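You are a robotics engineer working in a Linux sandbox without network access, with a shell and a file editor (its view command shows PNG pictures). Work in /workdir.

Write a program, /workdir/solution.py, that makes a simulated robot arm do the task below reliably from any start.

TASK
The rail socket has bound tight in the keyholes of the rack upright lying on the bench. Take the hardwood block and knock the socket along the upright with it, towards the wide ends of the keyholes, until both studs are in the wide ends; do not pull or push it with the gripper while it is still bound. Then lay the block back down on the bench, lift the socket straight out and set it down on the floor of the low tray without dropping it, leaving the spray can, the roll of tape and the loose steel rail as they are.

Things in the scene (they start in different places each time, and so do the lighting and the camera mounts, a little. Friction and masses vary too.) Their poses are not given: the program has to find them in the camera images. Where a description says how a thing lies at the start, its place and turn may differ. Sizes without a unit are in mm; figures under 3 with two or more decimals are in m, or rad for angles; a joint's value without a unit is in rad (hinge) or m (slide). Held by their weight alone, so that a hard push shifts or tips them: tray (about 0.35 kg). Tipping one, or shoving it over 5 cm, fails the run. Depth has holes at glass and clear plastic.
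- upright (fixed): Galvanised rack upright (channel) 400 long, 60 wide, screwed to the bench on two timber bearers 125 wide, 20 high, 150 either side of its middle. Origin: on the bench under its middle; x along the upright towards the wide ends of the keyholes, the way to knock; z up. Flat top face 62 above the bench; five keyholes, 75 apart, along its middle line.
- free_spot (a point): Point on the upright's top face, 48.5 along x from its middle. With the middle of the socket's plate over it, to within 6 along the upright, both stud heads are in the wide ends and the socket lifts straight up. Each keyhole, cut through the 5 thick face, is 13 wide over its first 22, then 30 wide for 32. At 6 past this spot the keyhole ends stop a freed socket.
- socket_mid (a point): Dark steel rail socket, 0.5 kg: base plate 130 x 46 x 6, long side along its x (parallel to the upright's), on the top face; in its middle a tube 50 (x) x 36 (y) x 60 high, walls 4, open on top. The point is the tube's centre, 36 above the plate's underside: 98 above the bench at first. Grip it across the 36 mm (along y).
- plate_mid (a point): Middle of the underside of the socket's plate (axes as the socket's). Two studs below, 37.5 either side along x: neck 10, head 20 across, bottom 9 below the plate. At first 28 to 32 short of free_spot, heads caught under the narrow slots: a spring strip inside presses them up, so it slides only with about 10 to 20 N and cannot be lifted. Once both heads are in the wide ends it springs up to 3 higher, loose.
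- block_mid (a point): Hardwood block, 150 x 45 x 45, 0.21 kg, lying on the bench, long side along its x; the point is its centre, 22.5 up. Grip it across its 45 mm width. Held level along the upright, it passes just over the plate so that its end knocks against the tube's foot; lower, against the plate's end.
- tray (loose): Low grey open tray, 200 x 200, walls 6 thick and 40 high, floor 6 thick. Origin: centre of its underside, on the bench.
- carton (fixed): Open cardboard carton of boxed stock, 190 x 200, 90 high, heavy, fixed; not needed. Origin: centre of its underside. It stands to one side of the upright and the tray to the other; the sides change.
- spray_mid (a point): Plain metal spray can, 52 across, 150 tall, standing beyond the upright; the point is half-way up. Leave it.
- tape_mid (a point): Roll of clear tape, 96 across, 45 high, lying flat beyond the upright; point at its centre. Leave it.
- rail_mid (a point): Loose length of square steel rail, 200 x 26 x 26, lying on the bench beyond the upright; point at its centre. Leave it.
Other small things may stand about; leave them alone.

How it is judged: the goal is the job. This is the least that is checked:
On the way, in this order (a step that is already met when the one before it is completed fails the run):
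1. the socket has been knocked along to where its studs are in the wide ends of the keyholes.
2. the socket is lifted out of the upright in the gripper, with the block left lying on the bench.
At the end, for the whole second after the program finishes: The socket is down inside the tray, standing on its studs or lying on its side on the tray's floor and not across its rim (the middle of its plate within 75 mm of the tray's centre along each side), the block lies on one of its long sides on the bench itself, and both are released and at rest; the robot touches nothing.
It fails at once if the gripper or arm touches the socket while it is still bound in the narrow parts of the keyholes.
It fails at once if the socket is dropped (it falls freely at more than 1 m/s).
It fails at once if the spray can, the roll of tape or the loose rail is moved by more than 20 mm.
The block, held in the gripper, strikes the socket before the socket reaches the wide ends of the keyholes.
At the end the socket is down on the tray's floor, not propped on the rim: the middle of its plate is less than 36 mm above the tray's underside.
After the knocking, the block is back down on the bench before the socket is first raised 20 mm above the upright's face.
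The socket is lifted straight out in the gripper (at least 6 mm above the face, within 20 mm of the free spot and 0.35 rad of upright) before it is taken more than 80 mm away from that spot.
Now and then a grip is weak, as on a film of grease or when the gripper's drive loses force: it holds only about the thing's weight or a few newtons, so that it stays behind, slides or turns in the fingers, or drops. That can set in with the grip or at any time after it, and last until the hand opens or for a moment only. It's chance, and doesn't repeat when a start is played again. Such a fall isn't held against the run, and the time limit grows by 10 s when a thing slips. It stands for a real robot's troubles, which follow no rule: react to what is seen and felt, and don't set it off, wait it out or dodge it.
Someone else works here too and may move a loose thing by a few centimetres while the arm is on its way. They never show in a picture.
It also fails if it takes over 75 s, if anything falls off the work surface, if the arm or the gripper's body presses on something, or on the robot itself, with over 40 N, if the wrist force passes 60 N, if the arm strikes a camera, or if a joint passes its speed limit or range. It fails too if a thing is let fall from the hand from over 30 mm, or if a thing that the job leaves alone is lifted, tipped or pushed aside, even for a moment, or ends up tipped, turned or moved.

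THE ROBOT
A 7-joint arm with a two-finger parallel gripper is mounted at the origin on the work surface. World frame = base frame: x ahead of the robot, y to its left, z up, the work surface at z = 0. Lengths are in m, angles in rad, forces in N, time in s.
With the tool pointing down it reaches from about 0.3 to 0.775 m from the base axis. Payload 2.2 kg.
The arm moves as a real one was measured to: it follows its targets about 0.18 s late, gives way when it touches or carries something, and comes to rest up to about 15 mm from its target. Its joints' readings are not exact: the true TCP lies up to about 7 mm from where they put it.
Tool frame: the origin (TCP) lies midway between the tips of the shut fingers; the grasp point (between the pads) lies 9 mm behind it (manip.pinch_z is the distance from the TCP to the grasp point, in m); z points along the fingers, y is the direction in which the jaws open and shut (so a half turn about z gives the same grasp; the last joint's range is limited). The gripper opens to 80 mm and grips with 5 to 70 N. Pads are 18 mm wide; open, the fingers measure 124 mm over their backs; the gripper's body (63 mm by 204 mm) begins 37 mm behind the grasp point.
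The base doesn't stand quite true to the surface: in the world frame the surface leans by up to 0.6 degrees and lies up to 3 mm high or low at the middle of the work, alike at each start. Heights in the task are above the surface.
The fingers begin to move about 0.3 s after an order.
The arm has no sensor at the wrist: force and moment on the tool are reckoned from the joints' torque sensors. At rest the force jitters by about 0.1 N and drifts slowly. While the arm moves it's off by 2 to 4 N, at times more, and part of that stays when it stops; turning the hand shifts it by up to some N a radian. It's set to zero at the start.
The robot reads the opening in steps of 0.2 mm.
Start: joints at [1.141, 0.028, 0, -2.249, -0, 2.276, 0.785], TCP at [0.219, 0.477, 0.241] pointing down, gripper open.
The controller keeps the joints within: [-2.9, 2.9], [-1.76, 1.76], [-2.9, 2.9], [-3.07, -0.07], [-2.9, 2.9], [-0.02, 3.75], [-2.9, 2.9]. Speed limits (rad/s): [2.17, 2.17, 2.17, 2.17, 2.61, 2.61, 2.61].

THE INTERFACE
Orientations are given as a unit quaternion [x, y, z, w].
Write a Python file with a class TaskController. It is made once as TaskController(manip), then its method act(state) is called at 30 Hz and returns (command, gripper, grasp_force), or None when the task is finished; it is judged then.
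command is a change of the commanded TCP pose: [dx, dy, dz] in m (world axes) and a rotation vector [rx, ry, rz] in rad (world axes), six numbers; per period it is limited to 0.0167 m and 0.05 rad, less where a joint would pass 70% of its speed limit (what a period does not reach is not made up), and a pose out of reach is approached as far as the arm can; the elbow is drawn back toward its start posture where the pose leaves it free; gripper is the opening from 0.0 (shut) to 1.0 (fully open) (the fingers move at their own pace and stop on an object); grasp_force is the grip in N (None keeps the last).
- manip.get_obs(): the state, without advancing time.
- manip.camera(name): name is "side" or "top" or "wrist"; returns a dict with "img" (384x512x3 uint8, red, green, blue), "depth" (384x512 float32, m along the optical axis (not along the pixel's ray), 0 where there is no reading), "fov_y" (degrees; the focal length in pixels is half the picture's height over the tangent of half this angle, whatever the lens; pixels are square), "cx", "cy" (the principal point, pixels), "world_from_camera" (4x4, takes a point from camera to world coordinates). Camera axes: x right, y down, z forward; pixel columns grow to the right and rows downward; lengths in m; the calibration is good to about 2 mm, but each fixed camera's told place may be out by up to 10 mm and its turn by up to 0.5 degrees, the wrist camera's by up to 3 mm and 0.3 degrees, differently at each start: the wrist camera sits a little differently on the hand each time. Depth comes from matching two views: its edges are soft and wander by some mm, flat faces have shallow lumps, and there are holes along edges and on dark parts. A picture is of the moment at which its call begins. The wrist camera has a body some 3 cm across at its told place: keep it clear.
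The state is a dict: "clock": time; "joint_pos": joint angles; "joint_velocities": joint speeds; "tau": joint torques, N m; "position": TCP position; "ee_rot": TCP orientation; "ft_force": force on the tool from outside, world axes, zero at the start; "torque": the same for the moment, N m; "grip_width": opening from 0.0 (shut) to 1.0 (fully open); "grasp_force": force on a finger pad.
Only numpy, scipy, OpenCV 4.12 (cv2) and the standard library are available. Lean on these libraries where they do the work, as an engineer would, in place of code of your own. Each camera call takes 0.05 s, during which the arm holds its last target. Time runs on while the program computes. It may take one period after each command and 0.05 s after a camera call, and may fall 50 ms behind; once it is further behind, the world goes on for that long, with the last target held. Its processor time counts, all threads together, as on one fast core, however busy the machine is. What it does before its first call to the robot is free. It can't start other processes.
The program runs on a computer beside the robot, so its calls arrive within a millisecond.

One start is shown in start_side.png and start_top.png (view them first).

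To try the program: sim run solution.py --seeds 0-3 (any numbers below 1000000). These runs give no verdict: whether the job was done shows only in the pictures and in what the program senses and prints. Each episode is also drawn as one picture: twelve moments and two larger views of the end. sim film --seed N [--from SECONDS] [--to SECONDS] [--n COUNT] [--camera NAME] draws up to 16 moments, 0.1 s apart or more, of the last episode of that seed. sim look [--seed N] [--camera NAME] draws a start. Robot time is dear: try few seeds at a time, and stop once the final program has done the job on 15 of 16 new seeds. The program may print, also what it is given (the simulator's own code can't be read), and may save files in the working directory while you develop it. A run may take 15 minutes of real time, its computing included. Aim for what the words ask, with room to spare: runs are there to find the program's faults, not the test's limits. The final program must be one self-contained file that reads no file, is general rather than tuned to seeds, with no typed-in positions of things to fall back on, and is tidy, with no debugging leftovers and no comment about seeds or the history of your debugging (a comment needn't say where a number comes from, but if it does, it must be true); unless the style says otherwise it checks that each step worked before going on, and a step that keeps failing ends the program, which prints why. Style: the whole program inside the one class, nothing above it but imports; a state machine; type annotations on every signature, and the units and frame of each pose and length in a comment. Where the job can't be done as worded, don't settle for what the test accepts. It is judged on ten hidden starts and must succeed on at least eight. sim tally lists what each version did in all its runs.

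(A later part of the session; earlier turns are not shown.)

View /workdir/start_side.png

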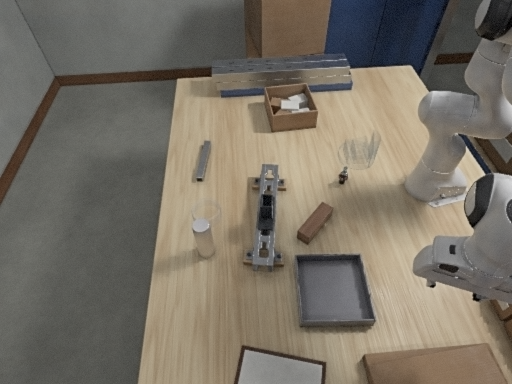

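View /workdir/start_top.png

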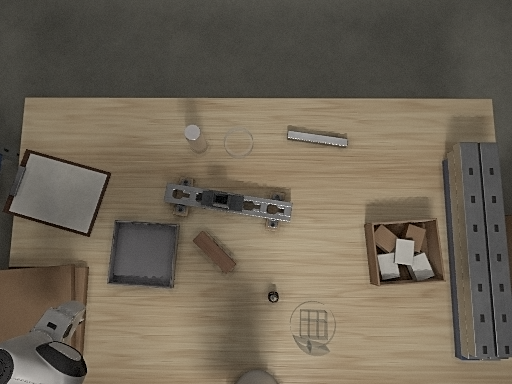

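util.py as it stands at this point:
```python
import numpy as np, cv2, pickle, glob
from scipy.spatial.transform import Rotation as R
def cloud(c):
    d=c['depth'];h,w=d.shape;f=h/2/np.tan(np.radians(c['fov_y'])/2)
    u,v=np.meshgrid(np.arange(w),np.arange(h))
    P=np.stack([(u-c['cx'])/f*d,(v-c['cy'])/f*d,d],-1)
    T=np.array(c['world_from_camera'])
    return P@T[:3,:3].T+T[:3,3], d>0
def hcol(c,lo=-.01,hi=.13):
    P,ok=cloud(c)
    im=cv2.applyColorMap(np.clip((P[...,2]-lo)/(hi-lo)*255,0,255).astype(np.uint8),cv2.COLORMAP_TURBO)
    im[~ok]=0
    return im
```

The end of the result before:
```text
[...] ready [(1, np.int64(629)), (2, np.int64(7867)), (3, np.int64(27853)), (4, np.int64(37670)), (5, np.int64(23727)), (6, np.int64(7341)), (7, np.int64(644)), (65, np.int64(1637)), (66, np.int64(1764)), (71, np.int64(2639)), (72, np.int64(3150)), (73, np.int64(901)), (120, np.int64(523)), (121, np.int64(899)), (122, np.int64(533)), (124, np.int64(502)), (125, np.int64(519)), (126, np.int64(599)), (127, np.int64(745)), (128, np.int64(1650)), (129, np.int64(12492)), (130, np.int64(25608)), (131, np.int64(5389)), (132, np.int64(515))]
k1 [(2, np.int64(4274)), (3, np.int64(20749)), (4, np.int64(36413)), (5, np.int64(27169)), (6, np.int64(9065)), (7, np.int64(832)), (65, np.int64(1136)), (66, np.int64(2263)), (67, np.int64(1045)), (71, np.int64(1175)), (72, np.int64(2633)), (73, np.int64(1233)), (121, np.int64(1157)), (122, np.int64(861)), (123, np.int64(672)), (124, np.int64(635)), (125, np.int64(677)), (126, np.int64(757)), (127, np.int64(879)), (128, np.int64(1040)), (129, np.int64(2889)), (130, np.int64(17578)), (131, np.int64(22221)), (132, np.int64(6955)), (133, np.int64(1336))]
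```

```bash
cd /workdir; cat > solution.py <<'E'
from collections import Counter, deque
from itertools import product
from typing import Any, Generator, Iterable, Optional

import cv2
import numpy as np
from scipy.optimize import least_squares
from scipy.spatial.transform import Rotation


class TaskController:
    """Knocks the bound socket free with the block, then sets it down in the tray.

    A state machine: each state is a generator that yields once per control
    period and returns the name of the next state.

    Lengths are in m, angles in rad, forces in N, times in s. A "frame" is a 4x4
    transform; a "pose" is [x, y, z, yaw, pitch, roll]. Both are in the world
    (robot base) frame unless a comment names another. The frames used are:
      hand     at the TCP; x towards the wrist camera, y along the jaws, z up the fingers
      upright  middle of its top face; x towards the wide ends, z up
      socket   middle of the plate's underside; x along the plate, z up the tube
      block    middle of its uppermost long face; x along it, z out of that face
      tray     middle of its rim's top; z up
    """

    # Sizes and places from the task, m.
    FACE_HEIGHT = 0.062                      # upright's top face above the bench
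    FREE_X = 0.0485                          # free spot, upright frame
    STOP_X = 0.0545                          # where the keyholes stop the socket, upright frame
    BLOCK_LENGTH, BLOCK_SIDE = 0.150, 0.045
    PLATE_SIZE = (0.130, 0.046, 0.006)       # along the socket's axes
    TUBE_SIZE = (0.050, 0.036, 0.060)        # along the socket's axes
    TUBE_TOP, STUD_LENGTH = 0.066, 0.009     # above and below the socket's origin
    TRAY_HEIGHT, TRAY_FLOOR = 0.040, 0.006   # above the bench
    FULL_OPENING = 0.080

    # Outlines of top faces, each in its thing's frame: rectangles on the x axis,
    # (middle x, length, width, 1 solid or -1 hole), m.
    BLOCK_FACE = ((0.0, 0.150, 0.045, 1),)
    TUBE_RIM = ((0.0, 0.050, 0.036, 1), (0.0, 0.042, 0.028, -1))
    TRAY_RIM = ((0.0, 0.200, 0.200, 1), (0.0, 0.188, 0.188, -1))
    UPRIGHT_FACE = (((0.0, 0.400, 0.060, 1),)
                    + tuple((0.075 * k - 0.016, 0.022, 0.013, -1) for k in range(-2, 3))
                    + tuple((0.075 * k + 0.011, 0.032, 0.030, -1) for k in range(-2, 3)))

    # Fingertips, fingers, body and camera as upward columns, hand frame:
    # (middle x, middle y, half x, half y, lowest z), m.
    HAND_COLUMNS = ((0.0, 0.0, 0.010, 0.050, 0.0), (0.0, 0.0, 0.013, 0.058, 0.018),
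                    (0.0, 0.0, 0.032, 0.103, 0.045), (0.065, -0.025, 0.020, 0.020, 0.070))

    OPENING = 0.070            # jaw gap for approaching and letting go, m
    GRIP_FORCE = 70.0          # N
    TRAVEL_HEIGHT = 0.175      # TCP above the bench when crossing the scene, m
    KNOCK_OVERHANG = (0.050, 0.082)   # usable reach of the block's end, hand frame x, m
    KNOCK_CLEARANCE = 0.008    # block's underside above the plate, m
    BACKSWING = 0.030          # gap from the block's end to the tube before a knock, m
    KNOCK_ADVANCE = 0.012      # travel asked of the socket per knock, m
    PERIOD, ARM_LAG = 1 / 30, 0.2     # s
    MAX_VISITS = 6             # per state

    # ------------------------------------------------------------ state machine

    def __init__(self, manip: Any) -> None:
        self.manip = manip
        self.rng = np.random.default_rng(0)
        self.states = {
            "scan": self._scan, "inspect_socket": self._inspect_socket,
            "pick_block": self._pick_block, "knock": self._knock, "lay_block": self._lay_block,
            "pick_socket": self._pick_socket, "place_socket": self._place_socket,
            "find_socket": self._find_socket, "pick_fallen_socket": self._pick_fallen_socket,
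        }
        self.state = "scan"
        self.steps = self._scan()
        self.visits = Counter([self.state])
        self.trouble = ""                    # why the latest step failed

        self.obs: dict = {}
        self.pose = np.zeros(6)              # measured hand pose
        self.goal = np.zeros(6)              # hand pose wanted now
        self.commanded = np.zeros(6)         # hand pose last sent to the arm
        self.trim = np.zeros(6)              # pose offset that makes up for friction and sag
        self.history: deque = deque(maxlen=20)   # rows of [time, *goal]
        self.trimming = True                 # off while the hand is meant to touch something
        self.opening = self.OPENING          # jaw gap ordered, m

        self.upright, self.socket = np.eye(4), np.eye(4)   # frames
        self.block, self.tray = np.eye(4), np.eye(4)       # frames
        self.clutter = np.zeros((0, 3))      # all but the upright, socket and block: world points, m
        self.bench_z = 0.0                   # world, m
        self.block_home = np.zeros(2)        # where the block first lay, world xy, m
        self.registered = False              # top camera's findings matched to the wrist camera's
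        self.camera_error_y = 0.0            # wrist camera's sideways error, hand frame, m
        self.held: Optional[str] = None      # "block" or "socket"
        self.held_width = 0.0                # m
        self.in_hand = np.eye(4)             # frame of the held thing in the hand frame

    def act(self, state: dict) -> Optional[tuple[np.ndarray, float, float]]:
        """Advance the state machine by one period and steer the arm to its goal."""
        self._sense(state)
        if not self.history:
            self.goal, self.commanded = self.pose.copy(), self.pose.copy()
        if self.held and self._jaw_gap() < self.held_width - 0.012:
            self._enter(self._lose_hold())
        while self.state in self.states:
            try:
                next(self.steps)
                return self._servo(), self.opening / self.FULL_OPENING, self.GRIP_FORCE
            except StopIteration as finished:
                self._enter(finished.value)
        print("Done: the socket is in the tray." if self.state == "done"
              else f"Giving up: {self.trouble}.")
        return None

    def _enter(self, name: str) -> None:
        """Switch to a state, or to "failed" if it has been tried too often."""
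        self.visits[name] += 1
        if self.visits[name] > self.MAX_VISITS:
            self.trouble = f"{name} was tried {self.MAX_VISITS} times; last trouble: {self.trouble}"
            name = "failed"
        self.state, self.trimming = name, True
        if name in self.states:
            self.steps = self.states[name]()

    def _setback(self, trouble: str, name: str) -> str:
        """Report what went wrong and pass on the state that deals with it."""
        self.trouble = trouble
        print(f"{self.obs['clock']:.1f} s: {trouble}; next: {name}")
        return name

    def _lose_hold(self) -> str:
        """Note where the held thing left the fingers and choose the state that seeks it."""
        thing, self.held = self.held, None
        lost_at = self._frame(*self.pose) @ self.in_hand
        self.goal, self.opening = self.pose.copy(), self.OPENING
        if thing == "block":
            self.block = self._frame(*lost_at[:2, 3], self.bench_z + self.BLOCK_SIDE, self.pose[3])
            return self._setback("the block slipped out of the fingers", "pick_block")
        self.socket = lost_at
        return self._setback("the socket slipped out of the fingers", "find_socket")

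    # ------------------------------------------------------------------- states

    def _scan(self) -> Generator[None, None, str]:
        """Find the upright, block, tray and all obstacles roughly, in the top camera."""
        yield
        view = self._look_from_top()
        found = []
        for name, outline, height, band, symmetry in (
                ("upright", self.UPRIGHT_FACE, self.FACE_HEIGHT, (-0.010, 0.012), np.pi),
                ("block", self.BLOCK_FACE, self.BLOCK_SIDE, (-0.010, 0.008), np.pi),
                ("tray", self.TRAY_RIM, self.TRAY_HEIGHT, (-0.026, 0.008), np.pi / 2)):
            middle = self._frame(0.5, 0.0, height)   # of the arm's working area
            frame, _ = self._match(view, middle, outline, band, 0.6,
                                   np.arange(0, symmetry, 0.09), 0.007)
            frame, score = self._match(view, frame, outline, band, 0.012,
                                       np.linspace(-0.08, 0.08, 17), 0.002)
            if score < 0.5:
                return self._setback(f"the top camera does not show the {name}", "scan")
            found.append(frame)
        self.upright, self.block, self.tray = found

        points = view["points"][view["points"][..., 2] > 0.012]
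        x, y, z = self._local(self.upright, points).T
        tube = (abs(x) < 0.1) & (abs(y) < 0.03) & (z > 0.035) & (z < 0.08)
        if not tube.any():
            return self._setback("the top camera does not show the socket", "scan")
        socket_x = x[tube].mean()   # the socket sits off the middle towards the wide ends
        self.socket = self.upright @ self._frame(socket_x)
        if socket_x < 0:
            self.upright = self.upright @ self._frame(yaw=np.pi)
        on_upright = (abs(x) < 0.212) & (abs(y) < 0.042)
        on_block = np.all(abs(self._local(self.block, points)[:, :2]) < (0.090, 0.037), axis=1)
        in_reach = (points[:, 2] < 0.2) & (np.hypot(points[:, 0], points[:, 1]) < 0.95)
        self.clutter = np.vstack([points[in_reach & ~on_upright & ~on_block], self._clear_things(view)])
        return "inspect_socket"

    def _inspect_socket(self) -> Generator[None, None, str]:
        """Measure the socket against the keyholes, in one wrist picture."""
        socket_x = self._local(self.upright, self.socket[:3, 3])[0]
        yield from self._travel(self.upright @ self._frame(socket_x - 0.025, 0.0, 0.140))
        yield from self._settle(0.008, 0.6)
        view = self._look()
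        upright = self._locate(view, self.upright, self.UPRIGHT_FACE, 0.033, 0.04)
        if upright is None:
            return self._setback("the wrist camera does not show the upright", "inspect_socket")
        rim = self._locate(view, upright @ self._frame(0.036, 0.0, self.TUBE_TOP), self.TUBE_RIM, 0.03, 0.1)
        if rim is None:
            return self._setback("the wrist camera does not show the socket", "inspect_socket")
        if not self.registered:
            shift = upright[:3, 3] - self.upright[:3, 3]
            self.clutter += shift
            self.block[:3, 3] += shift
            self.tray[:3, 3] += shift
            self.bench_z, self.block_home, self.registered = shift[2], self.block[:2, 3].copy(), True
        x, y, z, yaw, _, _ = self._pose(np.linalg.inv(upright) @ rim)
        self.upright, self.socket = upright, upright @ self._frame(x, y, z - self.TUBE_TOP, yaw)
        if x > self.FREE_X - 0.0035:
            return "pick_socket"
        self.trouble = f"the socket is still bound, {1000 * (self.FREE_X - x):.0f} mm short"
        return "pick_block"

    def _pick_block(self) -> Generator[None, None, str]:
        """Grip the block across its width, clear of its neighbours, and lift it."""
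        above = self._nearest_half_turn(self.block, self._pose(self.upright)[3])
        above[2, 3] = self.bench_z + self.TRAVEL_HEIGHT
        yield from self._travel(above)
        yield from self._settle(0.010, 0.5)
        if not self._find_block(0.2):
            yield from self._move(self.goal + (0, 0, 0.12, 0, 0, 0))
            yield from self._settle(0.010, 0.5)
            self._find_block(0.4)
            return self._setback("the block is not where it was", "pick_block")
        grasp = self._plan_block_grasp()
        if grasp is None:
            return self._setback("there is no room for the hand round the block", "pick_block")

        planned = self.block
        yield from self._approach(grasp, 0.045)
        if not self._find_block(0.1) or self._has_moved(planned, self.block, 0.006, 0.08):
            return self._setback("the block has moved", "pick_block")
        if not (yield from self._take("block", grasp, self.block, self.BLOCK_SIDE)):
            return self._setback("the fingers did not close on the block", "pick_block")

        expected = self.in_hand
        yield from self._move(self.goal + (0, 0, 0.035, 0, 0, 0), 0.12)
        yield from self._settle(0.008, 0.4)
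        if not self._find_held_block() or abs(self.in_hand[2, 3] - expected[2, 3]) > 0.007:
            yield from self._set_down(self._pose(grasp), 0.035)
            return self._setback("the block slid in the fingers as it was lifted", "pick_block")
        self.camera_error_y = float(np.clip(self.in_hand[1, 3], -0.004, 0.004))
        return "knock" if self._ready_to_knock() else "lay_block"

    def _knock(self) -> Generator[None, None, str]:
        """Strike the foot of the tube until the socket has reached the free spot."""
        socket_x = self._local(self.upright, self.socket[:3, 3])[0]   # upright frame, m
        start = self._knock_frame(socket_x - self.BACKSWING)
        yield from self._travel(self._frame(z=0.085) @ start)
        yield from self._settle(0.008, 0.6)
        if self._block_has_slipped():
            return self._setback("the block moved in the fingers on the way", "lay_block")
        if not (yield from self._move(self._pose(start), 0.15, 15.0)):
            return self._setback("the block met something on its way down", "lay_block")

        follow_through = 0.004   # aim past the wanted stop, as the arm gives way, m
        for count in range(10):
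            yield from self._settle(0.003, 1.0 if count == 0 else 0.4)
            if self._block_has_slipped():
                return self._setback("the block moved in the fingers while knocking", "lay_block")
            if socket_x > self.FREE_X - 0.001:
                return "lay_block"
            wanted = min(socket_x + self.KNOCK_ADVANCE, self.FREE_X + 0.002)
            reached = yield from self._strike(min(wanted + follow_through, self.STOP_X + 0.016))
            follow_through = float(np.clip(follow_through + 0.7 * (wanted - reached), 0.0, 0.025))
            socket_x = max(socket_x, reached)
            self.socket = self.upright @ self._frame(socket_x)
            yield from self._move(self._pose(self._knock_frame(socket_x - self.BACKSWING)), 0.2)
            yield from self._wait(self.ARM_LAG)
            self.trimming = True
        return self._setback("ten knocks did not free the socket", "lay_block")

    def _lay_block(self) -> Generator[None, None, str]:
        """Lay the block level on a clear part of the bench and see that it lies there."""
        spot = self._free_spot()
        if spot is None:
            return self._setback("there is no clear place for the block", "failed")
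        above = spot.copy()
        above[2, 3] = self.bench_z + self.TRAVEL_HEIGHT
        yield from self._travel(above)
        seen = self._find_held_block()
        x, _, z, _, pitch, _ = self._pose(self.in_hand)
        rest = spot @ np.linalg.inv(self._frame(x, 0.0, z, pitch=np.clip(pitch, -0.5, 0.5)))
        if not (yield from self._set_down(self._pose(rest), 0.015 if seen else 0.100)):
            return self._setback("the block did not touch the bench", "lay_block")
        self.block = spot
        yield from self._move(self.goal + (0, 0, 0.13, 0, 0, 0))
        if not self._find_block(0.2) or not self._block_lies_flat():
            return self._setback("the block does not lie flat on the bench", "pick_block")
        return "inspect_socket"

    def _pick_socket(self) -> Generator[None, None, str]:
        """Grip the freed socket across its tube and lift it straight out."""
        depth = self.manip.pinch_z
        grasps = [self.socket @ self._frame(0.0, -self.camera_error_y, self.TUBE_TOP - depth - bite)
                  for bite in (0.022, 0.012)]
        roomy = [g for g in grasps if self._clearance(g, self.clutter, self.HAND_COLUMNS) > 0.010]
        grasp = roomy[0] if roomy else grasps[-1]
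        yield from self._approach(grasp, 0.042)
        if not (yield from self._take("socket", grasp, self.socket, self.TUBE_SIZE[1])):
            return self._setback("the fingers did not close on the socket", "inspect_socket")

        before = self._socket_depths()
        off_middle = self._local(self.upright, self.socket[:3, 3])[0] - self.FREE_X
        seated = self._pose(self._frame(*(-0.6 * off_middle * self.upright[:3, 0])) @ grasp)
        came_out = yield from self._move(seated + (0, 0, 0.022, 0, 0, 0), 0.04, 25.0)
        if came_out:
            yield from self._settle(0.004, 0.5)
        if not came_out or np.nanmedian(abs(self._socket_depths(before) - before)) > 0.003:
            yield from self._set_down(seated, 0.025)
            return self._setback("the socket slid in the fingers" if came_out
                                 else "the socket caught in the keyholes", "inspect_socket")
        return "place_socket"

    def _place_socket(self) -> Generator[None, None, str]:
        """Carry the socket over the tray, look where that is now, and set it on the floor."""
        height = max(self.goal[2], self.bench_z + 0.155)   # TCP, world z, m
        yield from self._move(np.r_[self.goal[:2], height, self.goal[3:]])
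        for _ in range(4):
            rest = self._socket_rest()
            yield from self._move(np.r_[rest[:2], height, rest[3:]], 0.3)
            yield from self._settle(0.008, 0.6)
            believed = self.tray
            if not self._find_tray():
                height += 0.04
            elif not self._has_moved(believed, self.tray, 0.010, 0.1):
                break
        else:
            return self._setback("the tray cannot be found in one place", "place_socket")

        rest = self._socket_rest()
        yield from self._move(rest + (0, 0, 0.060, 0, 0, 0), 0.15)
        believed = self.tray
        if self._find_tray() and self._has_moved(believed, self.tray, 0.012, 0.15):
            return self._setback("the tray has moved", "place_socket")
        if not (yield from self._set_down(rest, 0.025)):
            return self._setback("the socket did not touch the tray's floor", "place_socket")
        self.socket = self._frame(*self.pose) @ self.in_hand
        return "find_socket"

    def _find_socket(self) -> Generator[None, None, str]:
        """With empty fingers, see where the socket has come to rest."""
        height = self.bench_z + 0.20 + 0.03 * (self.visits["find_socket"] - 1)
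        yield from self._travel(self._frame(*self.socket[:2, 3], height, self.goal[3]))
        yield from self._settle(0.010, 0.6)
        self._find_tray()
        socket = self._fit_loose_socket()
        if socket is None:
            return self._setback("the socket is not in sight", "find_socket")
        self.socket = socket
        x, y, z = self._local(self.tray, socket[:3, 3])
        if max(abs(x), abs(y)) < 0.072 and z + self.TRAY_HEIGHT < 0.034:
            return "done"
        x, y, z = self._local(self.upright, socket[:3, 3])
        if abs(x - self.FREE_X) < 0.04 and abs(y) < 0.008 and abs(z) < 0.006 and socket[2, 2] > 0.98:
            return self._setback("the socket is back in the keyholes", "inspect_socket")
        return self._setback("the socket is not on the tray's floor", "pick_fallen_socket")

    def _pick_fallen_socket(self) -> Generator[None, None, str]:
        """Grip a socket that lies anyhow by its tube, and lift it."""
        plan = self._plan_fallen_grasp()
        if plan is None:
            return self._setback("the fallen socket cannot be gripped as it lies", "find_socket")
        grasp, width = plan
        yield from self._approach(grasp, 0.050)
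        if not (yield from self._take("socket", grasp, self.socket, width)):
            return self._setback("the fingers did not close on the fallen socket", "find_socket")
        before = self._socket_depths()
        yield from self._move(self.goal + (0, 0, 0.025, 0, 0, 0), 0.06, 25.0)
        yield from self._settle(0.005, 0.5)
        if np.nanmedian(abs(self._socket_depths(before) - before)) > 0.008:
            yield from self._set_down(self._pose(grasp), 0.025)
            return self._setback("the fallen socket slid in the fingers", "find_socket")
        return "place_socket"

    # ------------------------------------------------------------------- motion

    def _sense(self, obs: dict) -> None:
        """Take in a robot state."""
        self.obs = obs
        frame = np.eye(4)
        frame[:3, :3] = Rotation.from_quat(obs["ee_rot"]).as_matrix() * (1, -1, -1)
        frame[:3, 3] = obs["position"]
        self.pose = self._pose(frame)

    def _servo(self) -> np.ndarray:
        """The command for this period: the goal, trimmed by how far the arm is off its late track."""
        now = self.obs["clock"]
        self.history.append(np.r_[now, self.goal])
        times, *track = np.array(self.history).T
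        due = np.array([np.interp(now - self.ARM_LAG, times, axis) for axis in track])
        error = (due - self.pose) * self.trimming
        error /= 1 + (np.linalg.norm(due[:3] - self.goal[:3]) / 0.035) ** 2   # less sure at speed
        limit = np.repeat((0.025, 0.08), 3)
        self.trim = np.clip(self.trim + np.repeat((2.8, 3.2), 3) * self.PERIOD * error, -limit, limit)
        step = self.goal + self.trim + 0.25 * error - self.commanded
        step /= max(1.0, np.linalg.norm(step[:3]) / 0.016, np.linalg.norm(step[3:]) / 0.047)
        before = self._frame(*self.commanded)[:3, :3]
        self.commanded = self.commanded + step
        turn = Rotation.from_matrix(self._frame(*self.commanded)[:3, :3] @ before.T)
        return np.r_[step[:3], turn.as_rotvec()]

    def _wait(self, duration: float) -> Generator[None, None, None]:
        """Hold the goal for a time."""
        for _ in range(round(duration / self.PERIOD)):
            yield

    def _move(self, target: np.ndarray, speed: float = 0.4,
              force_limit: float = np.inf) -> Generator[None, None, bool]:
        """Move the goal smoothly to a pose, at most at `speed` (m/s); stop and fail at a force."""
        start, force = self.goal.copy(), self.obs["ft_force"]
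        change = target - start
        duration = 1.5 * max(np.linalg.norm(change[:3]) / speed, np.linalg.norm(change[3:]) / 1.2)
        for u in np.linspace(0, 1, max(round(duration / self.PERIOD), 4) + 1)[1:]:
            self.goal = start + change * u * u * (3 - 2 * u)
            yield
            if np.linalg.norm(self.obs["ft_force"] - force) > force_limit:
                self.goal = self.pose.copy()
                return False
        return True

    def _settle(self, tolerance: float, patience: float) -> Generator[None, None, None]:
        """Wait, for `patience` at most, until the hand is steady within `tolerance` (m) of the goal."""
        for _ in range(round(patience / self.PERIOD)):
            last = self.pose
            yield
            error = self.goal - self.pose
            if (max(np.linalg.norm(error[:3]), 0.12 * np.linalg.norm(error[3:])) < tolerance
                    and np.linalg.norm(self.pose[:3] - last[:3]) < 0.2 * tolerance):
                return

    def _travel(self, frame: np.ndarray) -> Generator[None, None, None]:
        """Rise to a safe height if need be, then cross to a hand frame that is high up."""
        target = self._pose(frame)
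        safe_z = self.bench_z + self.TRAVEL_HEIGHT
        if self.goal[2] < safe_z - 0.015:
            yield from self._move(np.r_[self.goal[:2], safe_z, self.goal[3:]])
        yield from self._move(target)

    def _approach(self, grasp: np.ndarray, stand_off: float) -> Generator[None, None, None]:
        """Line up high over a grasp frame, then come down to `stand_off` (m) from it."""
        near = self._pose(grasp @ self._frame(z=stand_off))
        yield from self._move(np.r_[near[:2], max(self.goal[2] - 0.02, near[2]), near[3:]], 0.2)
        yield from self._move(near, 0.2, 20.0)
        yield from self._settle(0.003, 1.2)

    def _take(self, thing: str, grasp: np.ndarray, frame: np.ndarray,
              width: float) -> Generator[None, None, bool]:
        """Go to a grasp frame and close on the thing at `frame`, which is `width` (m) across."""
        if not (yield from self._move(self._pose(grasp), 0.09, 12.0)):
            return False
        yield from self._settle(0.002, 0.9)
        self.trimming, self.opening = False, 0.0
        for _ in range(45):
            gap = self._jaw_gap()
            yield
            if gap < self.OPENING - 0.008 and abs(self._jaw_gap() - gap) < 0.0003:
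                break
        yield from self._wait(0.1)
        if abs(self._jaw_gap() - width) > 0.004:
            yield from self._release()
            return False
        self.held, self.held_width, self.trimming = thing, width, True
        self.in_hand = np.linalg.inv(self._frame(*self.pose)) @ frame
        return True

    def _release(self) -> Generator[None, None, None]:
        """Open the fingers."""
        self.held, self.opening = None, self.OPENING
        for _ in range(40):
            yield
            if self._jaw_gap() > self.OPENING - 0.006:
                break
        self.trimming = True

    def _set_down(self, rest: np.ndarray, doubt: float) -> Generator[None, None, bool]:
        """Lower the held thing by feel and let go once it bears on something.

        `rest` is the hand pose at which it should touch; it may do so up to `doubt` (m) higher.
        """
        yield from self._move(np.r_[rest[:2], min(self.goal[2], rest[2] + doubt), rest[3:]], 0.2)
        yield from self._settle(0.004, 0.6)
        forces = [self.obs["ft_force"][2]]
        while self.goal[2] > rest[2] - 0.025:
            self.goal = self.goal - (0, 0, 0.03 * self.PERIOD, 0, 0, 0)
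            yield
            forces.append(self.obs["ft_force"][2])
            if min(forces[-2:]) - np.median(forces) > 6.0:
                self.goal[2], self.trimming = self.pose[2] - 0.001, False
                yield from self._release()
                return True
        if self.pose[2] < rest[2] - 0.008 and self.held_width > 0 and self.state.startswith("pick"):
            yield from self._release()
        return False

    def _strike(self, aim_x: float) -> Generator[None, None, float]:
        """Swing the block as if to send the socket to `aim_x`; returns how far it got (upright x, m)."""
        self.trimming = False
        target, reached = self._pose(self._knock_frame(aim_x)), -np.inf
        for phase in (self._move(target, 0.32), self._wait(0.3)):
            for _ in phase:
                yield
                end = self._frame(*self.pose) @ self.in_hand @ self._frame(self.BLOCK_LENGTH / 2)
                reached = max(reached, self._local(self.upright, end[:3, 3])[0] + self.TUBE_SIZE[0] / 2)
        return reached

    def _jaw_gap(self) -> float:
        """Distance between the pads, m."""
        return self.obs["grip_width"] * self.FULL_OPENING

    # ----------------------------------------------------------------- planning

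    def _knock_frame(self, socket_x: float) -> np.ndarray:
        """Hand frame at which the block's end just meets a socket at `socket_x` (upright frame, m)."""
        block = self._frame(socket_x - (self.TUBE_SIZE[0] + self.BLOCK_LENGTH) / 2, 0.0,
                            self.PLATE_SIZE[2] + self.KNOCK_CLEARANCE + self.BLOCK_SIDE)
        x, y, z, _, pitch, _ = self._pose(self.in_hand)
        return self.upright @ block @ np.linalg.inv(self._frame(x, y, z, pitch=pitch))

    def _ready_to_knock(self) -> bool:
        """Whether the socket needs knocking and the block is held well enough for it."""
        overhang = self.in_hand[0, 3] + self.BLOCK_LENGTH / 2
        return (self._local(self.upright, self.socket[:3, 3])[0] < self.FREE_X - 0.001
                and self.KNOCK_OVERHANG[0] < overhang < self.KNOCK_OVERHANG[1]
                and abs(self._pose(self.in_hand)[4]) < 0.1)

    def _plan_block_grasp(self) -> Optional[np.ndarray]:
        """The hand frame that best trades room for the hand against a good grip for knocking.

        A grip far from the middle serves only to move the block to a roomier place.
        """
        obstacles = self._obstacles(self.block[:2, 3], 0.2)
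        knock_yaw = self._pose(self.upright)[3]
        best, best_merit = None, -np.inf
        for turn, ahead, bite, roll in product((0.0, np.pi), (0.004, 0.018, -0.030, -0.045, -0.060),
                                               (0.019, 0.013, 0.007), (0.0, -0.13, 0.13)):
            grasp = (self.block @ self._frame(yaw=turn) @ self._frame(ahead, 0.0, -bite, roll=roll)
                     @ self._frame(z=-self.manip.pinch_z))
            room = self._clearance(grasp, obstacles, self.HAND_COLUMNS)
            if room < 0.002 or not self._wrist_can_turn_to(grasp):
                continue
            merit = (min(room, 0.018) - (0.005 if ahead < 0 else 0.0) - 0.04 * abs(ahead) + 0.25 * bite
                     - 0.025 * abs(roll) - 0.0008 * abs(self._pose(grasp)[3] - knock_yaw))
            if merit > best_merit:
                best, best_merit = grasp, merit
        return best

    def _free_spot(self) -> Optional[np.ndarray]:
        """A block frame on the bench, near where the block first lay, with room all round."""
        obstacles = self._obstacles(self.block_home, 0.32)[::2]
        obstacles = obstacles[obstacles[:, 2] > self.bench_z + 0.012]
        columns = self.HAND_COLUMNS + ((0.0, 0.0, 0.080, 0.025, -0.03),)   # with the block
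        upright_yaw = self._pose(self.upright)[3]
        offsets = np.arange(-0.12, 0.121, 0.03)
        best, best_merit = None, -np.inf
        for dx, dy, turn in product(offsets, offsets, (0.0, -np.pi / 2)):
            spot = self._frame(*(self.block_home + (dx, dy)), self.bench_z + self.BLOCK_SIDE, upright_yaw + turn)
            hand = spot @ self._frame(z=-0.028)
            if not 0.36 < np.hypot(*spot[:2, 3]) < 0.70 or not self._wrist_can_turn_to(hand):
                continue
            room = self._clearance(hand, obstacles, columns)
            merit = min(room, 0.045) - 0.05 * np.hypot(dx, dy) - 0.012 * abs(turn)
            if room > 0.008 and merit > best_merit:
                best, best_merit = spot, merit
        return best

    def _plan_fallen_grasp(self) -> Optional[tuple[np.ndarray, float]]:
        """A hand frame across the tube of a loose socket, and the tube's width there (m)."""
        if self.socket[2, 2] < -0.5:   # upside down, with the plate over the tube
            return None
        obstacles = self._obstacles(self.socket[:2, 3], 0.2, with_socket=False)
        best, best_merit = None, -np.inf
        for axis, sign, lift in product((0, 1), (1, -1), (0.0, 0.008)):
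            jaws = sign * self.socket[:3, axis]
            if abs(jaws[2]) > 0.55:
                continue
            up = (0, 0, 1) - jaws[2] * jaws
            up /= np.linalg.norm(up)
            grasp = self.socket @ self._frame(z=0.042)
            grasp[:3, :3] = np.c_[np.cross(jaws, up), jaws, up]
            grasp = grasp @ self._frame(z=lift - self.manip.pinch_z)
            room = self._clearance(grasp, obstacles, self.HAND_COLUMNS)
            merit = (min(room, 0.012) - 0.02 * abs(jaws[2]) - 0.2 * lift
                     - 0.001 * abs(self._pose(grasp)[3] - self.goal[3]))
            if room > -0.002 and self._wrist_can_turn_to(grasp) and merit > best_merit:
                best, best_merit = (grasp, self.TUBE_SIZE[axis]), merit
        return best

    def _socket_rest(self) -> np.ndarray:
        """Hand pose with the held socket on the tray's floor, on its studs or its side."""
        yaw = self._pose(self.tray)[3]
        yaw += np.pi / 2 * round((self.goal[3] - yaw) / (np.pi / 2))
        turn = self.in_hand[:3, :3]
        standing = turn[2, 2] > abs(turn[2, 1])
        up = turn[:, 2] if standing else turn[:, 1] * np.sign(turn[2, 1])   # hand frame
        hand = self._frame(yaw=yaw)
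        hand[:3, :3] = hand[:3, :3] @ Rotation.align_vectors([[0, 0, 1]], [up])[0].as_matrix()
        middle = (self.in_hand @ self._frame(z=0.0 if standing else 0.025))[:3, 3]   # hand frame, m
        height = self.STUD_LENGTH if standing else self.PLATE_SIZE[1] / 2
        place = (self.tray @ self._frame(z=self.TRAY_FLOOR - self.TRAY_HEIGHT + height))[:3, 3]
        reach = np.hypot(*place[:2])
        place[:2] *= 1 - np.clip(reach - 0.72, 0.0, 0.018) / reach   # spare the arm a full stretch
        hand[:3, 3] = place - hand[:3, :3] @ middle
        return self._pose(hand)

    def _obstacles(self, around: np.ndarray, radius: float, with_socket: bool = True) -> np.ndarray:
        """World points (m) on everything but the block, within `radius` of a world xy."""
        tops = [(self.upright, 0.400, 0.060), (self.tray, 0.200, 0.0)]
        parts = [self.clutter, self._top_points(self.upright, 0.400, 0.060)]
        parts += [self._top_points(self.tray @ self._frame(yaw=k * np.pi / 2) @ self._frame(y=0.097), 0.2, 0.006)
                  for k in range(4)]
        if with_socket:
            parts += [self._top_points(self.socket @ self._frame(z=0.008), *self.PLATE_SIZE[:2]),
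                      self._top_points(self.socket @ self._frame(z=self.TUBE_TOP), *self.TUBE_SIZE[:2])]
        points = np.vstack(parts)
        return points[np.linalg.norm(points[:, :2] - around, axis=1) < radius]

    @staticmethod
    def _top_points(frame: np.ndarray, length: float, width: float) -> np.ndarray:
        """World points, at most 6 mm apart, on a rectangle centred in a frame's xy plane."""
        x, y = np.meshgrid(*(np.linspace(-size / 2, size / 2, int(size / 0.006) + 2) for size in (length, width)))
        return np.c_[x.ravel(), y.ravel()] @ frame[:3, :2].T + frame[:3, 3]

    def _clearance(self, hand: np.ndarray, points: np.ndarray, columns: tuple) -> float:
        """Least distance (m, negative inside) from world points to columns in a hand frame."""
        x, y, z = self._local(hand, points).T
        least = np.inf
        for mid_x, mid_y, half_x, half_y, low in columns:
            gaps = np.array([abs(x - mid_x) - half_x, abs(y - mid_y) - half_y, low - z])
            least = min(least, self._box_distance(gaps).min(initial=np.inf))
        return least

    def _wrist_can_turn_to(self, hand: np.ndarray) -> bool:
        """Whether a hand frame keeps the last joint clear of its limits."""
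        return abs(np.pi / 4 + np.arctan2(hand[1, 3], hand[0, 3]) - self._pose(hand)[3]) < 2.6

    # --------------------------------------------------------------- perception

    def _look(self, name: str = "wrist") -> dict:
        """A picture: world points (m, NaN without depth), colours, projection and hand frame."""
        self._sense(self.manip.get_obs())
        shot = self.manip.camera(name)
        depth = np.where(shot["depth"] > 0, shot["depth"], np.nan).astype(np.float32)
        focal = depth.shape[0] / 2 / np.tan(np.radians(shot["fov_y"]) / 2)
        lens = np.array([[focal, 0, shot["cx"]], [0, focal, shot["cy"]], [0, 0, 1]])
        camera = np.asarray(shot["world_from_camera"])
        rows, columns = np.indices(depth.shape, np.float32)
        to_world = np.c_[camera[:3, :3] @ np.linalg.inv(lens), camera[:3, 3]]
        return {"points": cv2.transform(cv2.merge([columns * depth, rows * depth, depth]), to_world),
                "depth": depth, "colour": shot["img"], "hand": self._frame(*self.pose),
                "projection": lens @ np.linalg.inv(camera)[:3]}

    def _look_from_top(self) -> dict:
        """The top camera's picture, tilted and shifted so that the bench is at z = 0."""
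        view = self._look("top")
        points = view["points"][::4, ::4].reshape(-1, 3)
        middle = self._frame(0.5)
        near = np.all(abs(self._local(middle, points)) < (0.35, 0.55, 0.03), axis=1)
        level = middle @ np.linalg.inv(self._fit_plane(points[near], middle, 0.004))
        view["points"] = cv2.transform(view["points"], level[:3])
        view["projection"] = view["projection"] @ np.linalg.inv(level)
        return view

    def _clear_things(self, view: dict) -> np.ndarray:
        """World points (m) standing in for glass and clear plastic, which leave holes in the depth."""
        holes = cv2.morphologyEx(np.isnan(view["depth"]).astype(np.uint8), cv2.MORPH_OPEN, np.ones((3, 3)))
        pixels = np.argwhere(holes)[:, ::-1]
        height = 0.05   # taken for them, above the bench, m
        plane = (view["projection"] @ self._frame(z=height))[:, [0, 1, 3]]
        x, y, w = np.linalg.solve(plane, np.c_[pixels, np.ones(len(pixels))].T)
        points = np.c_[x / w, y / w, np.full(len(w), height)]
        return points[abs(self._local(self.upright, points)[:, 1]) > 0.05]

    def _fit_plane(self, points: np.ndarray, prior: np.ndarray, tolerance: float) -> np.ndarray:
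        """`prior`, moved along its z and tilted onto the upward plane that holds most points."""
        local = self._local(prior, points[::len(points) // 1500 + 1])
        if len(local) < 20:
            return prior
        rows = np.c_[local[:, :2], np.ones(len(local))]
        triples = self.rng.integers(len(local), size=(100, 3))
        trials = (np.linalg.pinv(rows[triples]) @ local[triples, 2:])[..., 0]
        votes = (abs(trials @ rows.T - local[:, 2]) < tolerance).sum(axis=1)
        plane = trials[np.argmax(votes * (np.hypot(*trials.T[:2]) < 1.0))]
        for _ in range(3):
            close = abs(rows @ plane - local[:, 2]) < tolerance
            plane = np.linalg.lstsq(rows[close], local[close, 2], rcond=None)[0]
        pitch = -np.arctan(plane[0])
        return prior @ self._frame(z=plane[2], pitch=pitch, roll=np.arctan(plane[1] * np.cos(pitch)))

    @staticmethod
    def _cover(outline: tuple, x: np.ndarray, y: np.ndarray, cell: float) -> np.ndarray:
        """The share of square cells at (x, y) that an outline covers; m, in the outline's frame."""
        return sum(sign * np.clip((length / 2 - abs(x - middle)) / cell + 0.5, 0, 1)
                   * np.clip((width / 2 - abs(y)) / cell + 0.5, 0, 1)
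                   for middle, length, width, sign in outline)

    def _match(self, view: dict, prior: np.ndarray, outline: tuple, band: tuple[float, float],
               reach: float, turns: Iterable[float], cell: float) -> tuple[np.ndarray, float]:
        """Slide and turn an outline in the plane of `prior` until it best fits the picture.

        Pixels within `band` (m) of the plane count as the face, those behind as its
        surroundings, those in front as hidden. Returns the frame and a score, 1 at best.
        """
        height = cv2.transform(view["points"], np.linalg.inv(prior)[2:3])
        evidence = (height <= band[1]).astype(np.float32) - 2 * (height < band[0]).astype(np.float32)
        border, slack = max(round(0.008 / cell), 2), round(reach / cell)
        half_x, half_y = (round(size / 2 / cell) + border + 1 for size in outline[0][1:3])
        y, x = cell * np.mgrid[-half_y:half_y + 1, -half_x:half_x + 1]
        solid = self._cover(outline, x, y, cell).astype(np.float32)
        fringe = cv2.dilate(solid, np.ones((2 * border + 1,) * 2)) - solid
        template = solid - fringe * (solid.sum() / fringe.sum() if cell > 0.0015 else 1)
        corner_x, corner_y = half_x + slack, half_y + slack
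        grid = np.array([[cell, 0, -corner_x * cell], [0, cell, -corner_y * cell], [0, 0, 0], [0, 0, 1]])
        best = -np.inf
        for turn in turns:
            turned = prior @ self._frame(yaw=turn)
            flat = cv2.warpPerspective(evidence, view["projection"] @ turned @ grid,
                                       (2 * corner_x + 1, 2 * corner_y + 1),
                                       flags=cv2.INTER_LINEAR | cv2.WARP_INVERSE_MAP)
            _, peak, _, (u, v) = cv2.minMaxLoc(cv2.matchTemplate(flat, template, cv2.TM_CCORR))
            if peak > best:
                best, frame = peak, turned @ self._frame((u - slack) * cell, (v - slack) * cell)
                patch = flat[v:v + len(solid), u:u + solid.shape[1]]
        inside, outside = ((patch * mask).sum() / max((abs(patch) * mask).sum(), 0.2 * mask.sum())
                           for mask in (solid, fringe))
        return frame, (inside - outside) / 2

    def _locate(self, view: dict, prior: np.ndarray, outline: tuple,
                reach: float, turn: float) -> Optional[np.ndarray]:
        """Frame of a face within `reach` (m) and `turn` of `prior`, or None if it is not there."""
        step = min(0.012 / outline[0][1], 0.07)   # of turn
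        count = int(np.ceil(turn / step))
        frame, _ = self._match(view, prior, outline, (-0.012, 0.012), reach,
                               step * np.arange(-count, count + 1), 0.003)
        points = view["points"][::2, ::2].reshape(-1, 3)
        points = points[abs(self._local(frame, points)[:, 2]) < 0.012]
        x, y, _ = self._local(frame, points).T
        frame = self._fit_plane(points[self._cover(outline, x, y, 0.002) > 0.3], frame, 0.0012)
        frame, score = self._match(view, frame, outline, (-0.003, 0.003), 0.006,
                                   np.linspace(-step, step, 13), 0.001)
        return frame if score > 0.6 else None

    @staticmethod
    def _reddish(view: dict) -> np.ndarray:
        """Mask of pixels that have the hardwood's colour rather than steel's."""
        return view["colour"][..., 0] > 1.17 * view["colour"][..., 1]

    def _loose_points(self, view: dict, mask: np.ndarray, around: np.ndarray, radius: float,
                      with_socket: bool) -> np.ndarray:
        """World points (m) of the largest masked patch that stands above all known obstacles."""
        cell, size = 0.004, round(2 * radius / 0.004) + 1
        known = self._obstacles(around, radius, with_socket)
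        ceiling = np.full((size, size), self.bench_z, np.float32)
        np.maximum.at(ceiling, tuple(((known[:, :2] - around + radius) / cell).astype(int).T), known[:, 2])
        ceiling = cv2.dilate(ceiling, np.ones((5, 5)))
        points = view["points"][::2, ::2]
        mask = (mask[::2, ::2] & (np.linalg.norm(points[..., :2] - around, axis=2) < radius)
                & (self._local(view["hand"], points)[..., 2] < -0.006))
        cells = ((points[mask, :2] - around + radius) / cell).astype(int)
        mask[mask] = points[mask, 2] > ceiling[tuple(cells.T)] + 0.010
        solid = cv2.morphologyEx(mask.astype(np.uint8), cv2.MORPH_CLOSE, np.ones((3, 3)))
        _, labels = cv2.connectedComponents(cv2.morphologyEx(solid, cv2.MORPH_OPEN, np.ones((2, 2))))
        sizes = np.bincount(labels[mask], minlength=2)[1:]
        return points[mask & (labels == 1 + sizes.argmax())]

    def _find_block(self, radius: float) -> bool:
        """Seek the unheld block within `radius` (m) of where it was; update its frame."""
        view = self._look()
        points = self._loose_points(view, self._reddish(view), self.block[:2, 3], radius, True)
        if len(points) < 60:
            return False
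        (x, y), (length, width), angle = cv2.minAreaRect(points[:, :2] * 1000)
        yaw = np.radians(angle) + (np.pi / 2 if width > length else 0.0)
        prior = self._fit_plane(points, self._frame(x / 1000, y / 1000, points[:, 2].mean(), yaw), 0.0015)
        block = self._locate(view, prior, self.BLOCK_FACE, 0.05, 0.2)
        if block is not None:
            self.block = self._nearest_half_turn(block, self._pose(self.block)[3], level=False)
        return block is not None

    def _block_lies_flat(self) -> bool:
        """Whether the block, as last seen, lies on a long side on the bench itself."""
        return self.block[2, 2] > 0.997 and abs(self.block[2, 3] - self.bench_z - self.BLOCK_SIDE) < 0.009

    def _find_held_block(self) -> bool:
        """Measure the block between the fingers; update its frame in the hand."""
        view = self._look()
        points = view["points"][::2, ::2][self._reddish(view)[::2, ::2]]
        x, y, z = self._local(view["hand"], points).T
        points = points[(abs(x) < 0.09) & (abs(y) < 0.017) & (z > -0.012) & (z < 0.07)]
        if len(points) < 300:
            return False
        prior = view["hand"] @ self._frame(self.in_hand[0, 3], 0.0, self.in_hand[2, 3])
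        block = self._locate(view, self._fit_plane(points, prior, 0.001), self.BLOCK_FACE, 0.03, 0.0)
        if block is not None:
            self.in_hand = np.linalg.inv(view["hand"]) @ block
        return block is not None

    def _block_has_slipped(self) -> bool:
        """Whether the held block has shifted or turned since it was last measured."""
        before = self.in_hand
        return not self._find_held_block() or self._has_moved(before, self.in_hand, 0.003, 0.05)

    def _find_tray(self) -> bool:
        """Seek the tray's rim near where it was; update its frame."""
        tray = self._locate(self._look(), self.tray, self.TRAY_RIM, 0.08, 0.3)
        if tray is not None:
            self.tray = self._frame(*self._pose(tray)[:4])
        return tray is not None

    def _socket_distance(self, points: np.ndarray) -> np.ndarray:
        """Signed distance (m) to the plate and solid tube, for points in the socket frame."""
        plate, tube = (self._box_distance((abs(points - (0, 0, middle)) - np.array(size) / 2).T)
                       for size, middle in ((self.PLATE_SIZE, 0.003), (self.TUBE_SIZE, 0.036)))
        return np.minimum(plate, tube)

    def _socket_depths(self, earlier: Optional[np.ndarray] = None) -> np.ndarray:
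        """Wrist camera depths (m) on the held socket, NaN elsewhere; unmasked to compare with `earlier`."""
        view = self._look()
        depth = view["depth"][::3, ::3]
        if earlier is not None:
            return depth
        points = self._local(view["hand"] @ self.in_hand, view["points"][::3, ::3].reshape(-1, 3))
        return np.where(abs(self._socket_distance(points)).reshape(depth.shape) < 0.003, depth, np.nan)

    def _fit_loose_socket(self) -> Optional[np.ndarray]:
        """Frame of a socket lying anyhow near where it was let go, or None."""
        view = self._look()
        points = self._loose_points(view, ~self._reddish(view), self.socket[:2, 3], 0.25, False)
        if len(points) < 100:
            return None
        points = points[::len(points) // 300 + 1].astype(float)

        def misfit(pose: np.ndarray) -> np.ndarray:
            return self._socket_distance(self._local(self._frame(*pose), points))

        (x, y), (length, width), angle = cv2.minAreaRect(points[:, :2].astype(np.float32) * 1000)
        yaw = np.radians(angle) + (np.pi / 2 if width > length else 0.0)
        top = np.percentile(points[:, 2], 97)
        fits = []
        for roll, drop in ((0.0, 0.030), (0.6, 0.035), (-0.6, 0.035), (1.65, 0.022), (-1.65, 0.022), (np.pi, 0.040)):
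            start = self._frame(x / 1000, y / 1000, top - drop, yaw, 0.0, roll) @ self._frame(z=-0.034)
            fits.append(least_squares(misfit, np.r_[start[:3, 3], yaw, 0.0, roll], loss="cauchy",
                                      f_scale=0.003, x_scale=np.repeat((0.01, 0.2), 3), max_nfev=25))
        best = fits[np.argmin([fit.cost for fit in fits])]
        return self._frame(*best.x) if np.mean(abs(best.fun) < 0.004) > 0.6 else None

    # ----------------------------------------------------------------- geometry

    @staticmethod
    def _frame(x: float = 0.0, y: float = 0.0, z: float = 0.0,
               yaw: float = 0.0, pitch: float = 0.0, roll: float = 0.0) -> np.ndarray:
        """The frame of a pose."""
        frame = np.eye(4)
        frame[:3, :3] = Rotation.from_euler("ZYX", (yaw, pitch, roll)).as_matrix()
        frame[:3, 3] = x, y, z
        return frame

    @staticmethod
    def _pose(frame: np.ndarray) -> np.ndarray:
        """The pose of a frame, its yaw within a half turn of the middle of the last joint's range."""
        yaw, pitch, roll = Rotation.from_matrix(frame[:3, :3]).as_euler("ZYX")
        middle = np.pi / 4 + np.clip(np.arctan2(frame[1, 3], frame[0, 3]), -1.2, 1.2)
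        return np.r_[frame[:3, 3], (yaw - middle + np.pi) % (2 * np.pi) + middle - np.pi, pitch, roll]

    @staticmethod
    def _local(frame: np.ndarray, points: np.ndarray) -> np.ndarray:
        """Points expressed in a frame."""
        return (points - frame[:3, 3]) @ frame[:3, :3]

    @staticmethod
    def _box_distance(gaps: np.ndarray) -> np.ndarray:
        """Signed distances to a box, from how far points lie outside it along each axis (3 x n)."""
        return np.sqrt((np.maximum(gaps, 0) ** 2).sum(axis=0)) + np.minimum(gaps.max(axis=0), 0)

    def _nearest_half_turn(self, frame: np.ndarray, yaw: float, level: bool = True) -> np.ndarray:
        """A frame or its half turn about z, whichever is nearer to `yaw`; levelled if asked."""
        if np.cos(self._pose(frame)[3] - yaw) < 0:
            frame = frame @ self._frame(yaw=np.pi)
        return self._frame(*self._pose(frame)[:4]) if level else frame

    @staticmethod
    def _has_moved(before: np.ndarray, after: np.ndarray, distance: float, angle: float) -> bool:
        """Whether two frames differ by more than a distance (m) or an angle."""
        turn = Rotation.from_matrix(before[:3, :3].T @ after[:3, :3]).magnitude()
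        return np.linalg.norm(after[:3, 3] - before[:3, 3]) > distance or turn > angle
E
cat > off1.py <<'E'
from util import *
import time,sys
from solution import TaskController as TC
np.set_printoptions(precision=3,suppress=True,linewidth=200)
class M:
    pinch_z=.0088
    def __init__(s,d): s.d=d
    def camera(s,n): return s.d[n]
    def get_obs(s): return s.d['st']
class T(TC):
    def _match(s,*a):
        r=TC._match(s,*a); s.sc.append(round(float(r[1]),2)); return r
def scan(d):
    c=T(M(d));c.sc=[]; g=c._scan()
    try:
        while 1: next(g)
    except StopIteration as e: return c,e.value
if __name__=='__main__':
  for f in sorted(glob.glob('data/seed*')):
    d=pickle.load(open(f,'rb'));t=time.process_time()
    c,v=scan(d);t1=time.process_time()
    c.block_home=c.block[:2,3]
    g=c._plan_block_grasp();t2=time.process_time(); sp=c._free_spot();t3=time.process_time()
    print(f,v,c.sc[1::2],'U',c._pose(c.upright)[[0,1,3]],'sx',c._local(c.upright,c.socket[:3,3])[0].round(4),'B',c._pose(np.linalg.inv(c.upright)@c.block)[[0,1,3]],'T',c._pose(c.tray)[[0,1,3]],np.round([t1-t,t2-t1,t3-t2],2))
    if g is not None: print('     grasp',c._pose(np.linalg.inv(c.block)@g),'room',c._clearance(g,c._obstacles(c.block_home,.3),c.HAND_COLUMNS).round(4),end='')
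    print('  spot',c._pose(sp)[[0,1,3]],c._clearance(sp@c._frame(z=-.028),c._obstacles(c.block_home,.4),c.HAND_COLUMNS).round(3),len(c.clutter))
  log,pics=pickle.load(open('p1.pkl','rb'))
  c,v=scan(pickle.load(open('data/seed0.pkl','rb')))
  for n in ('up','up2','over2','over3'):
    c.manip=M(pics[n]);c.sc=[];t=time.process_time();view=c._look();u=c._locate(view,c.upright,c.UPRIGHT_FACE,.033,.04)
    if u is None: print(n,c.sc);continue
    rim=c._locate(view,u@c._frame(.036,0,.066),c.TUBE_RIM,.03,.1)
    print(n,c._pose(u),rim is not None and c._pose(np.linalg.inv(u)@rim),c.sc,time.process_time()-t)
  for n in ('up2','blk'):
    c.manip=M(pics[n]);c.sc=[];t=time.process_time();print(n,c._find_block(.2),c._pose(c.block),c.sc,time.process_time()-t)
  c.in_hand=c._frame(z=.026)
  for n in ('grip','lift','over','ready','k1','k3','r3'):
    c.manip=M(pics[n]);c.sc=[];t=time.process_time();print(n,c._find_held_block(),c._pose(c.in_hand),c.sc,time.process_time()-t)
E
OMP_NUM_THREADS=1 OPENBLAS_NUM_THREADS=1 python3 off1.py
```

```text
data/seed0.pkl inspect_socket [0.76, 0.83, 0.58] U [ 0.6  -0.    1.28] sx 0.0206 B [-0.039  0.161  0.34 ] T [ 0.528 -0.418  1.4  ] [0.1  0.02 0.04]
     grasp [ 0.004  0.    -0.028  0.     0.     0.   ] room 0.0245  spot [0.404 0.039 1.28 ] 0.065 25946
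data/seed1.pkl inspect_socket [0.74, 0.9, 0.56] U [0.696 0.074 1.84 ] sx 0.0186 B [-0.016  0.221  1.12 ] T [ 0.542  0.408 -0.02 ] [0.09 0.02 0.03]
     grasp [ 0.004  0.    -0.028  0.     0.     0.   ] room 0.114  spot [0.488 0.    1.84 ] 0.054 25766
data/seed10.pkl inspect_socket [0.73, 0.88, 0.58] U [ 0.563 -0.031  1.35 ] sx 0.0175 B [0.081 0.13  0.11 ] T [0.503 0.361 0.21 ] [0.09 0.02 0.03]
     grasp [ 0.004 -0.001 -0.016  0.     0.    -0.13 ] room 0.0187  spot [0.394 0.077 1.35 ] 0.056 25466
data/seed11.pkl inspect_socket [0.71, 0.85, 0.54] U [ 0.475 -0.073  1.29 ] sx 0.0183 B [ 0.137  0.117 -0.08 ] T [0.488 0.418 0.15 ] [0.09 0.02 0.02]
     grasp [ 0.018 -0.001 -0.016  0.     0.    -0.13 ] room 0.0131  spot [0.34  0.151 1.29 ] 0.032 25931
0.0 s: the top camera does not show the tray; next: scan
data/seed13.pkl scan [0.73, 0.89, 0.5] U [0. 0. 0.] sx 0.0 B [0. 0. 0.] T [0. 0. 0.] [0.08 0.01 0.  ]
Traceback (most recent call last):
  File "/workdir/off1.py", line 26, in <module>
    print('  spot',c._pose(sp)[[0,1,3]],c._clearance(sp@c._frame(z=-.028),c._obstacles(c.block_home,.4),c.HAND_COLUMNS).round(3),len(c.clutter))
                   ~~~~~~~^^^^
  File "/workdir/solution.py", line 850, in _pose
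    yaw, pitch, roll = Rotation.from_matrix(frame[:3, :3]).as_euler("ZYX")
                                            ~~~~~^^^^^^^^
TypeError: 'NoneType' object is not subscriptable
```

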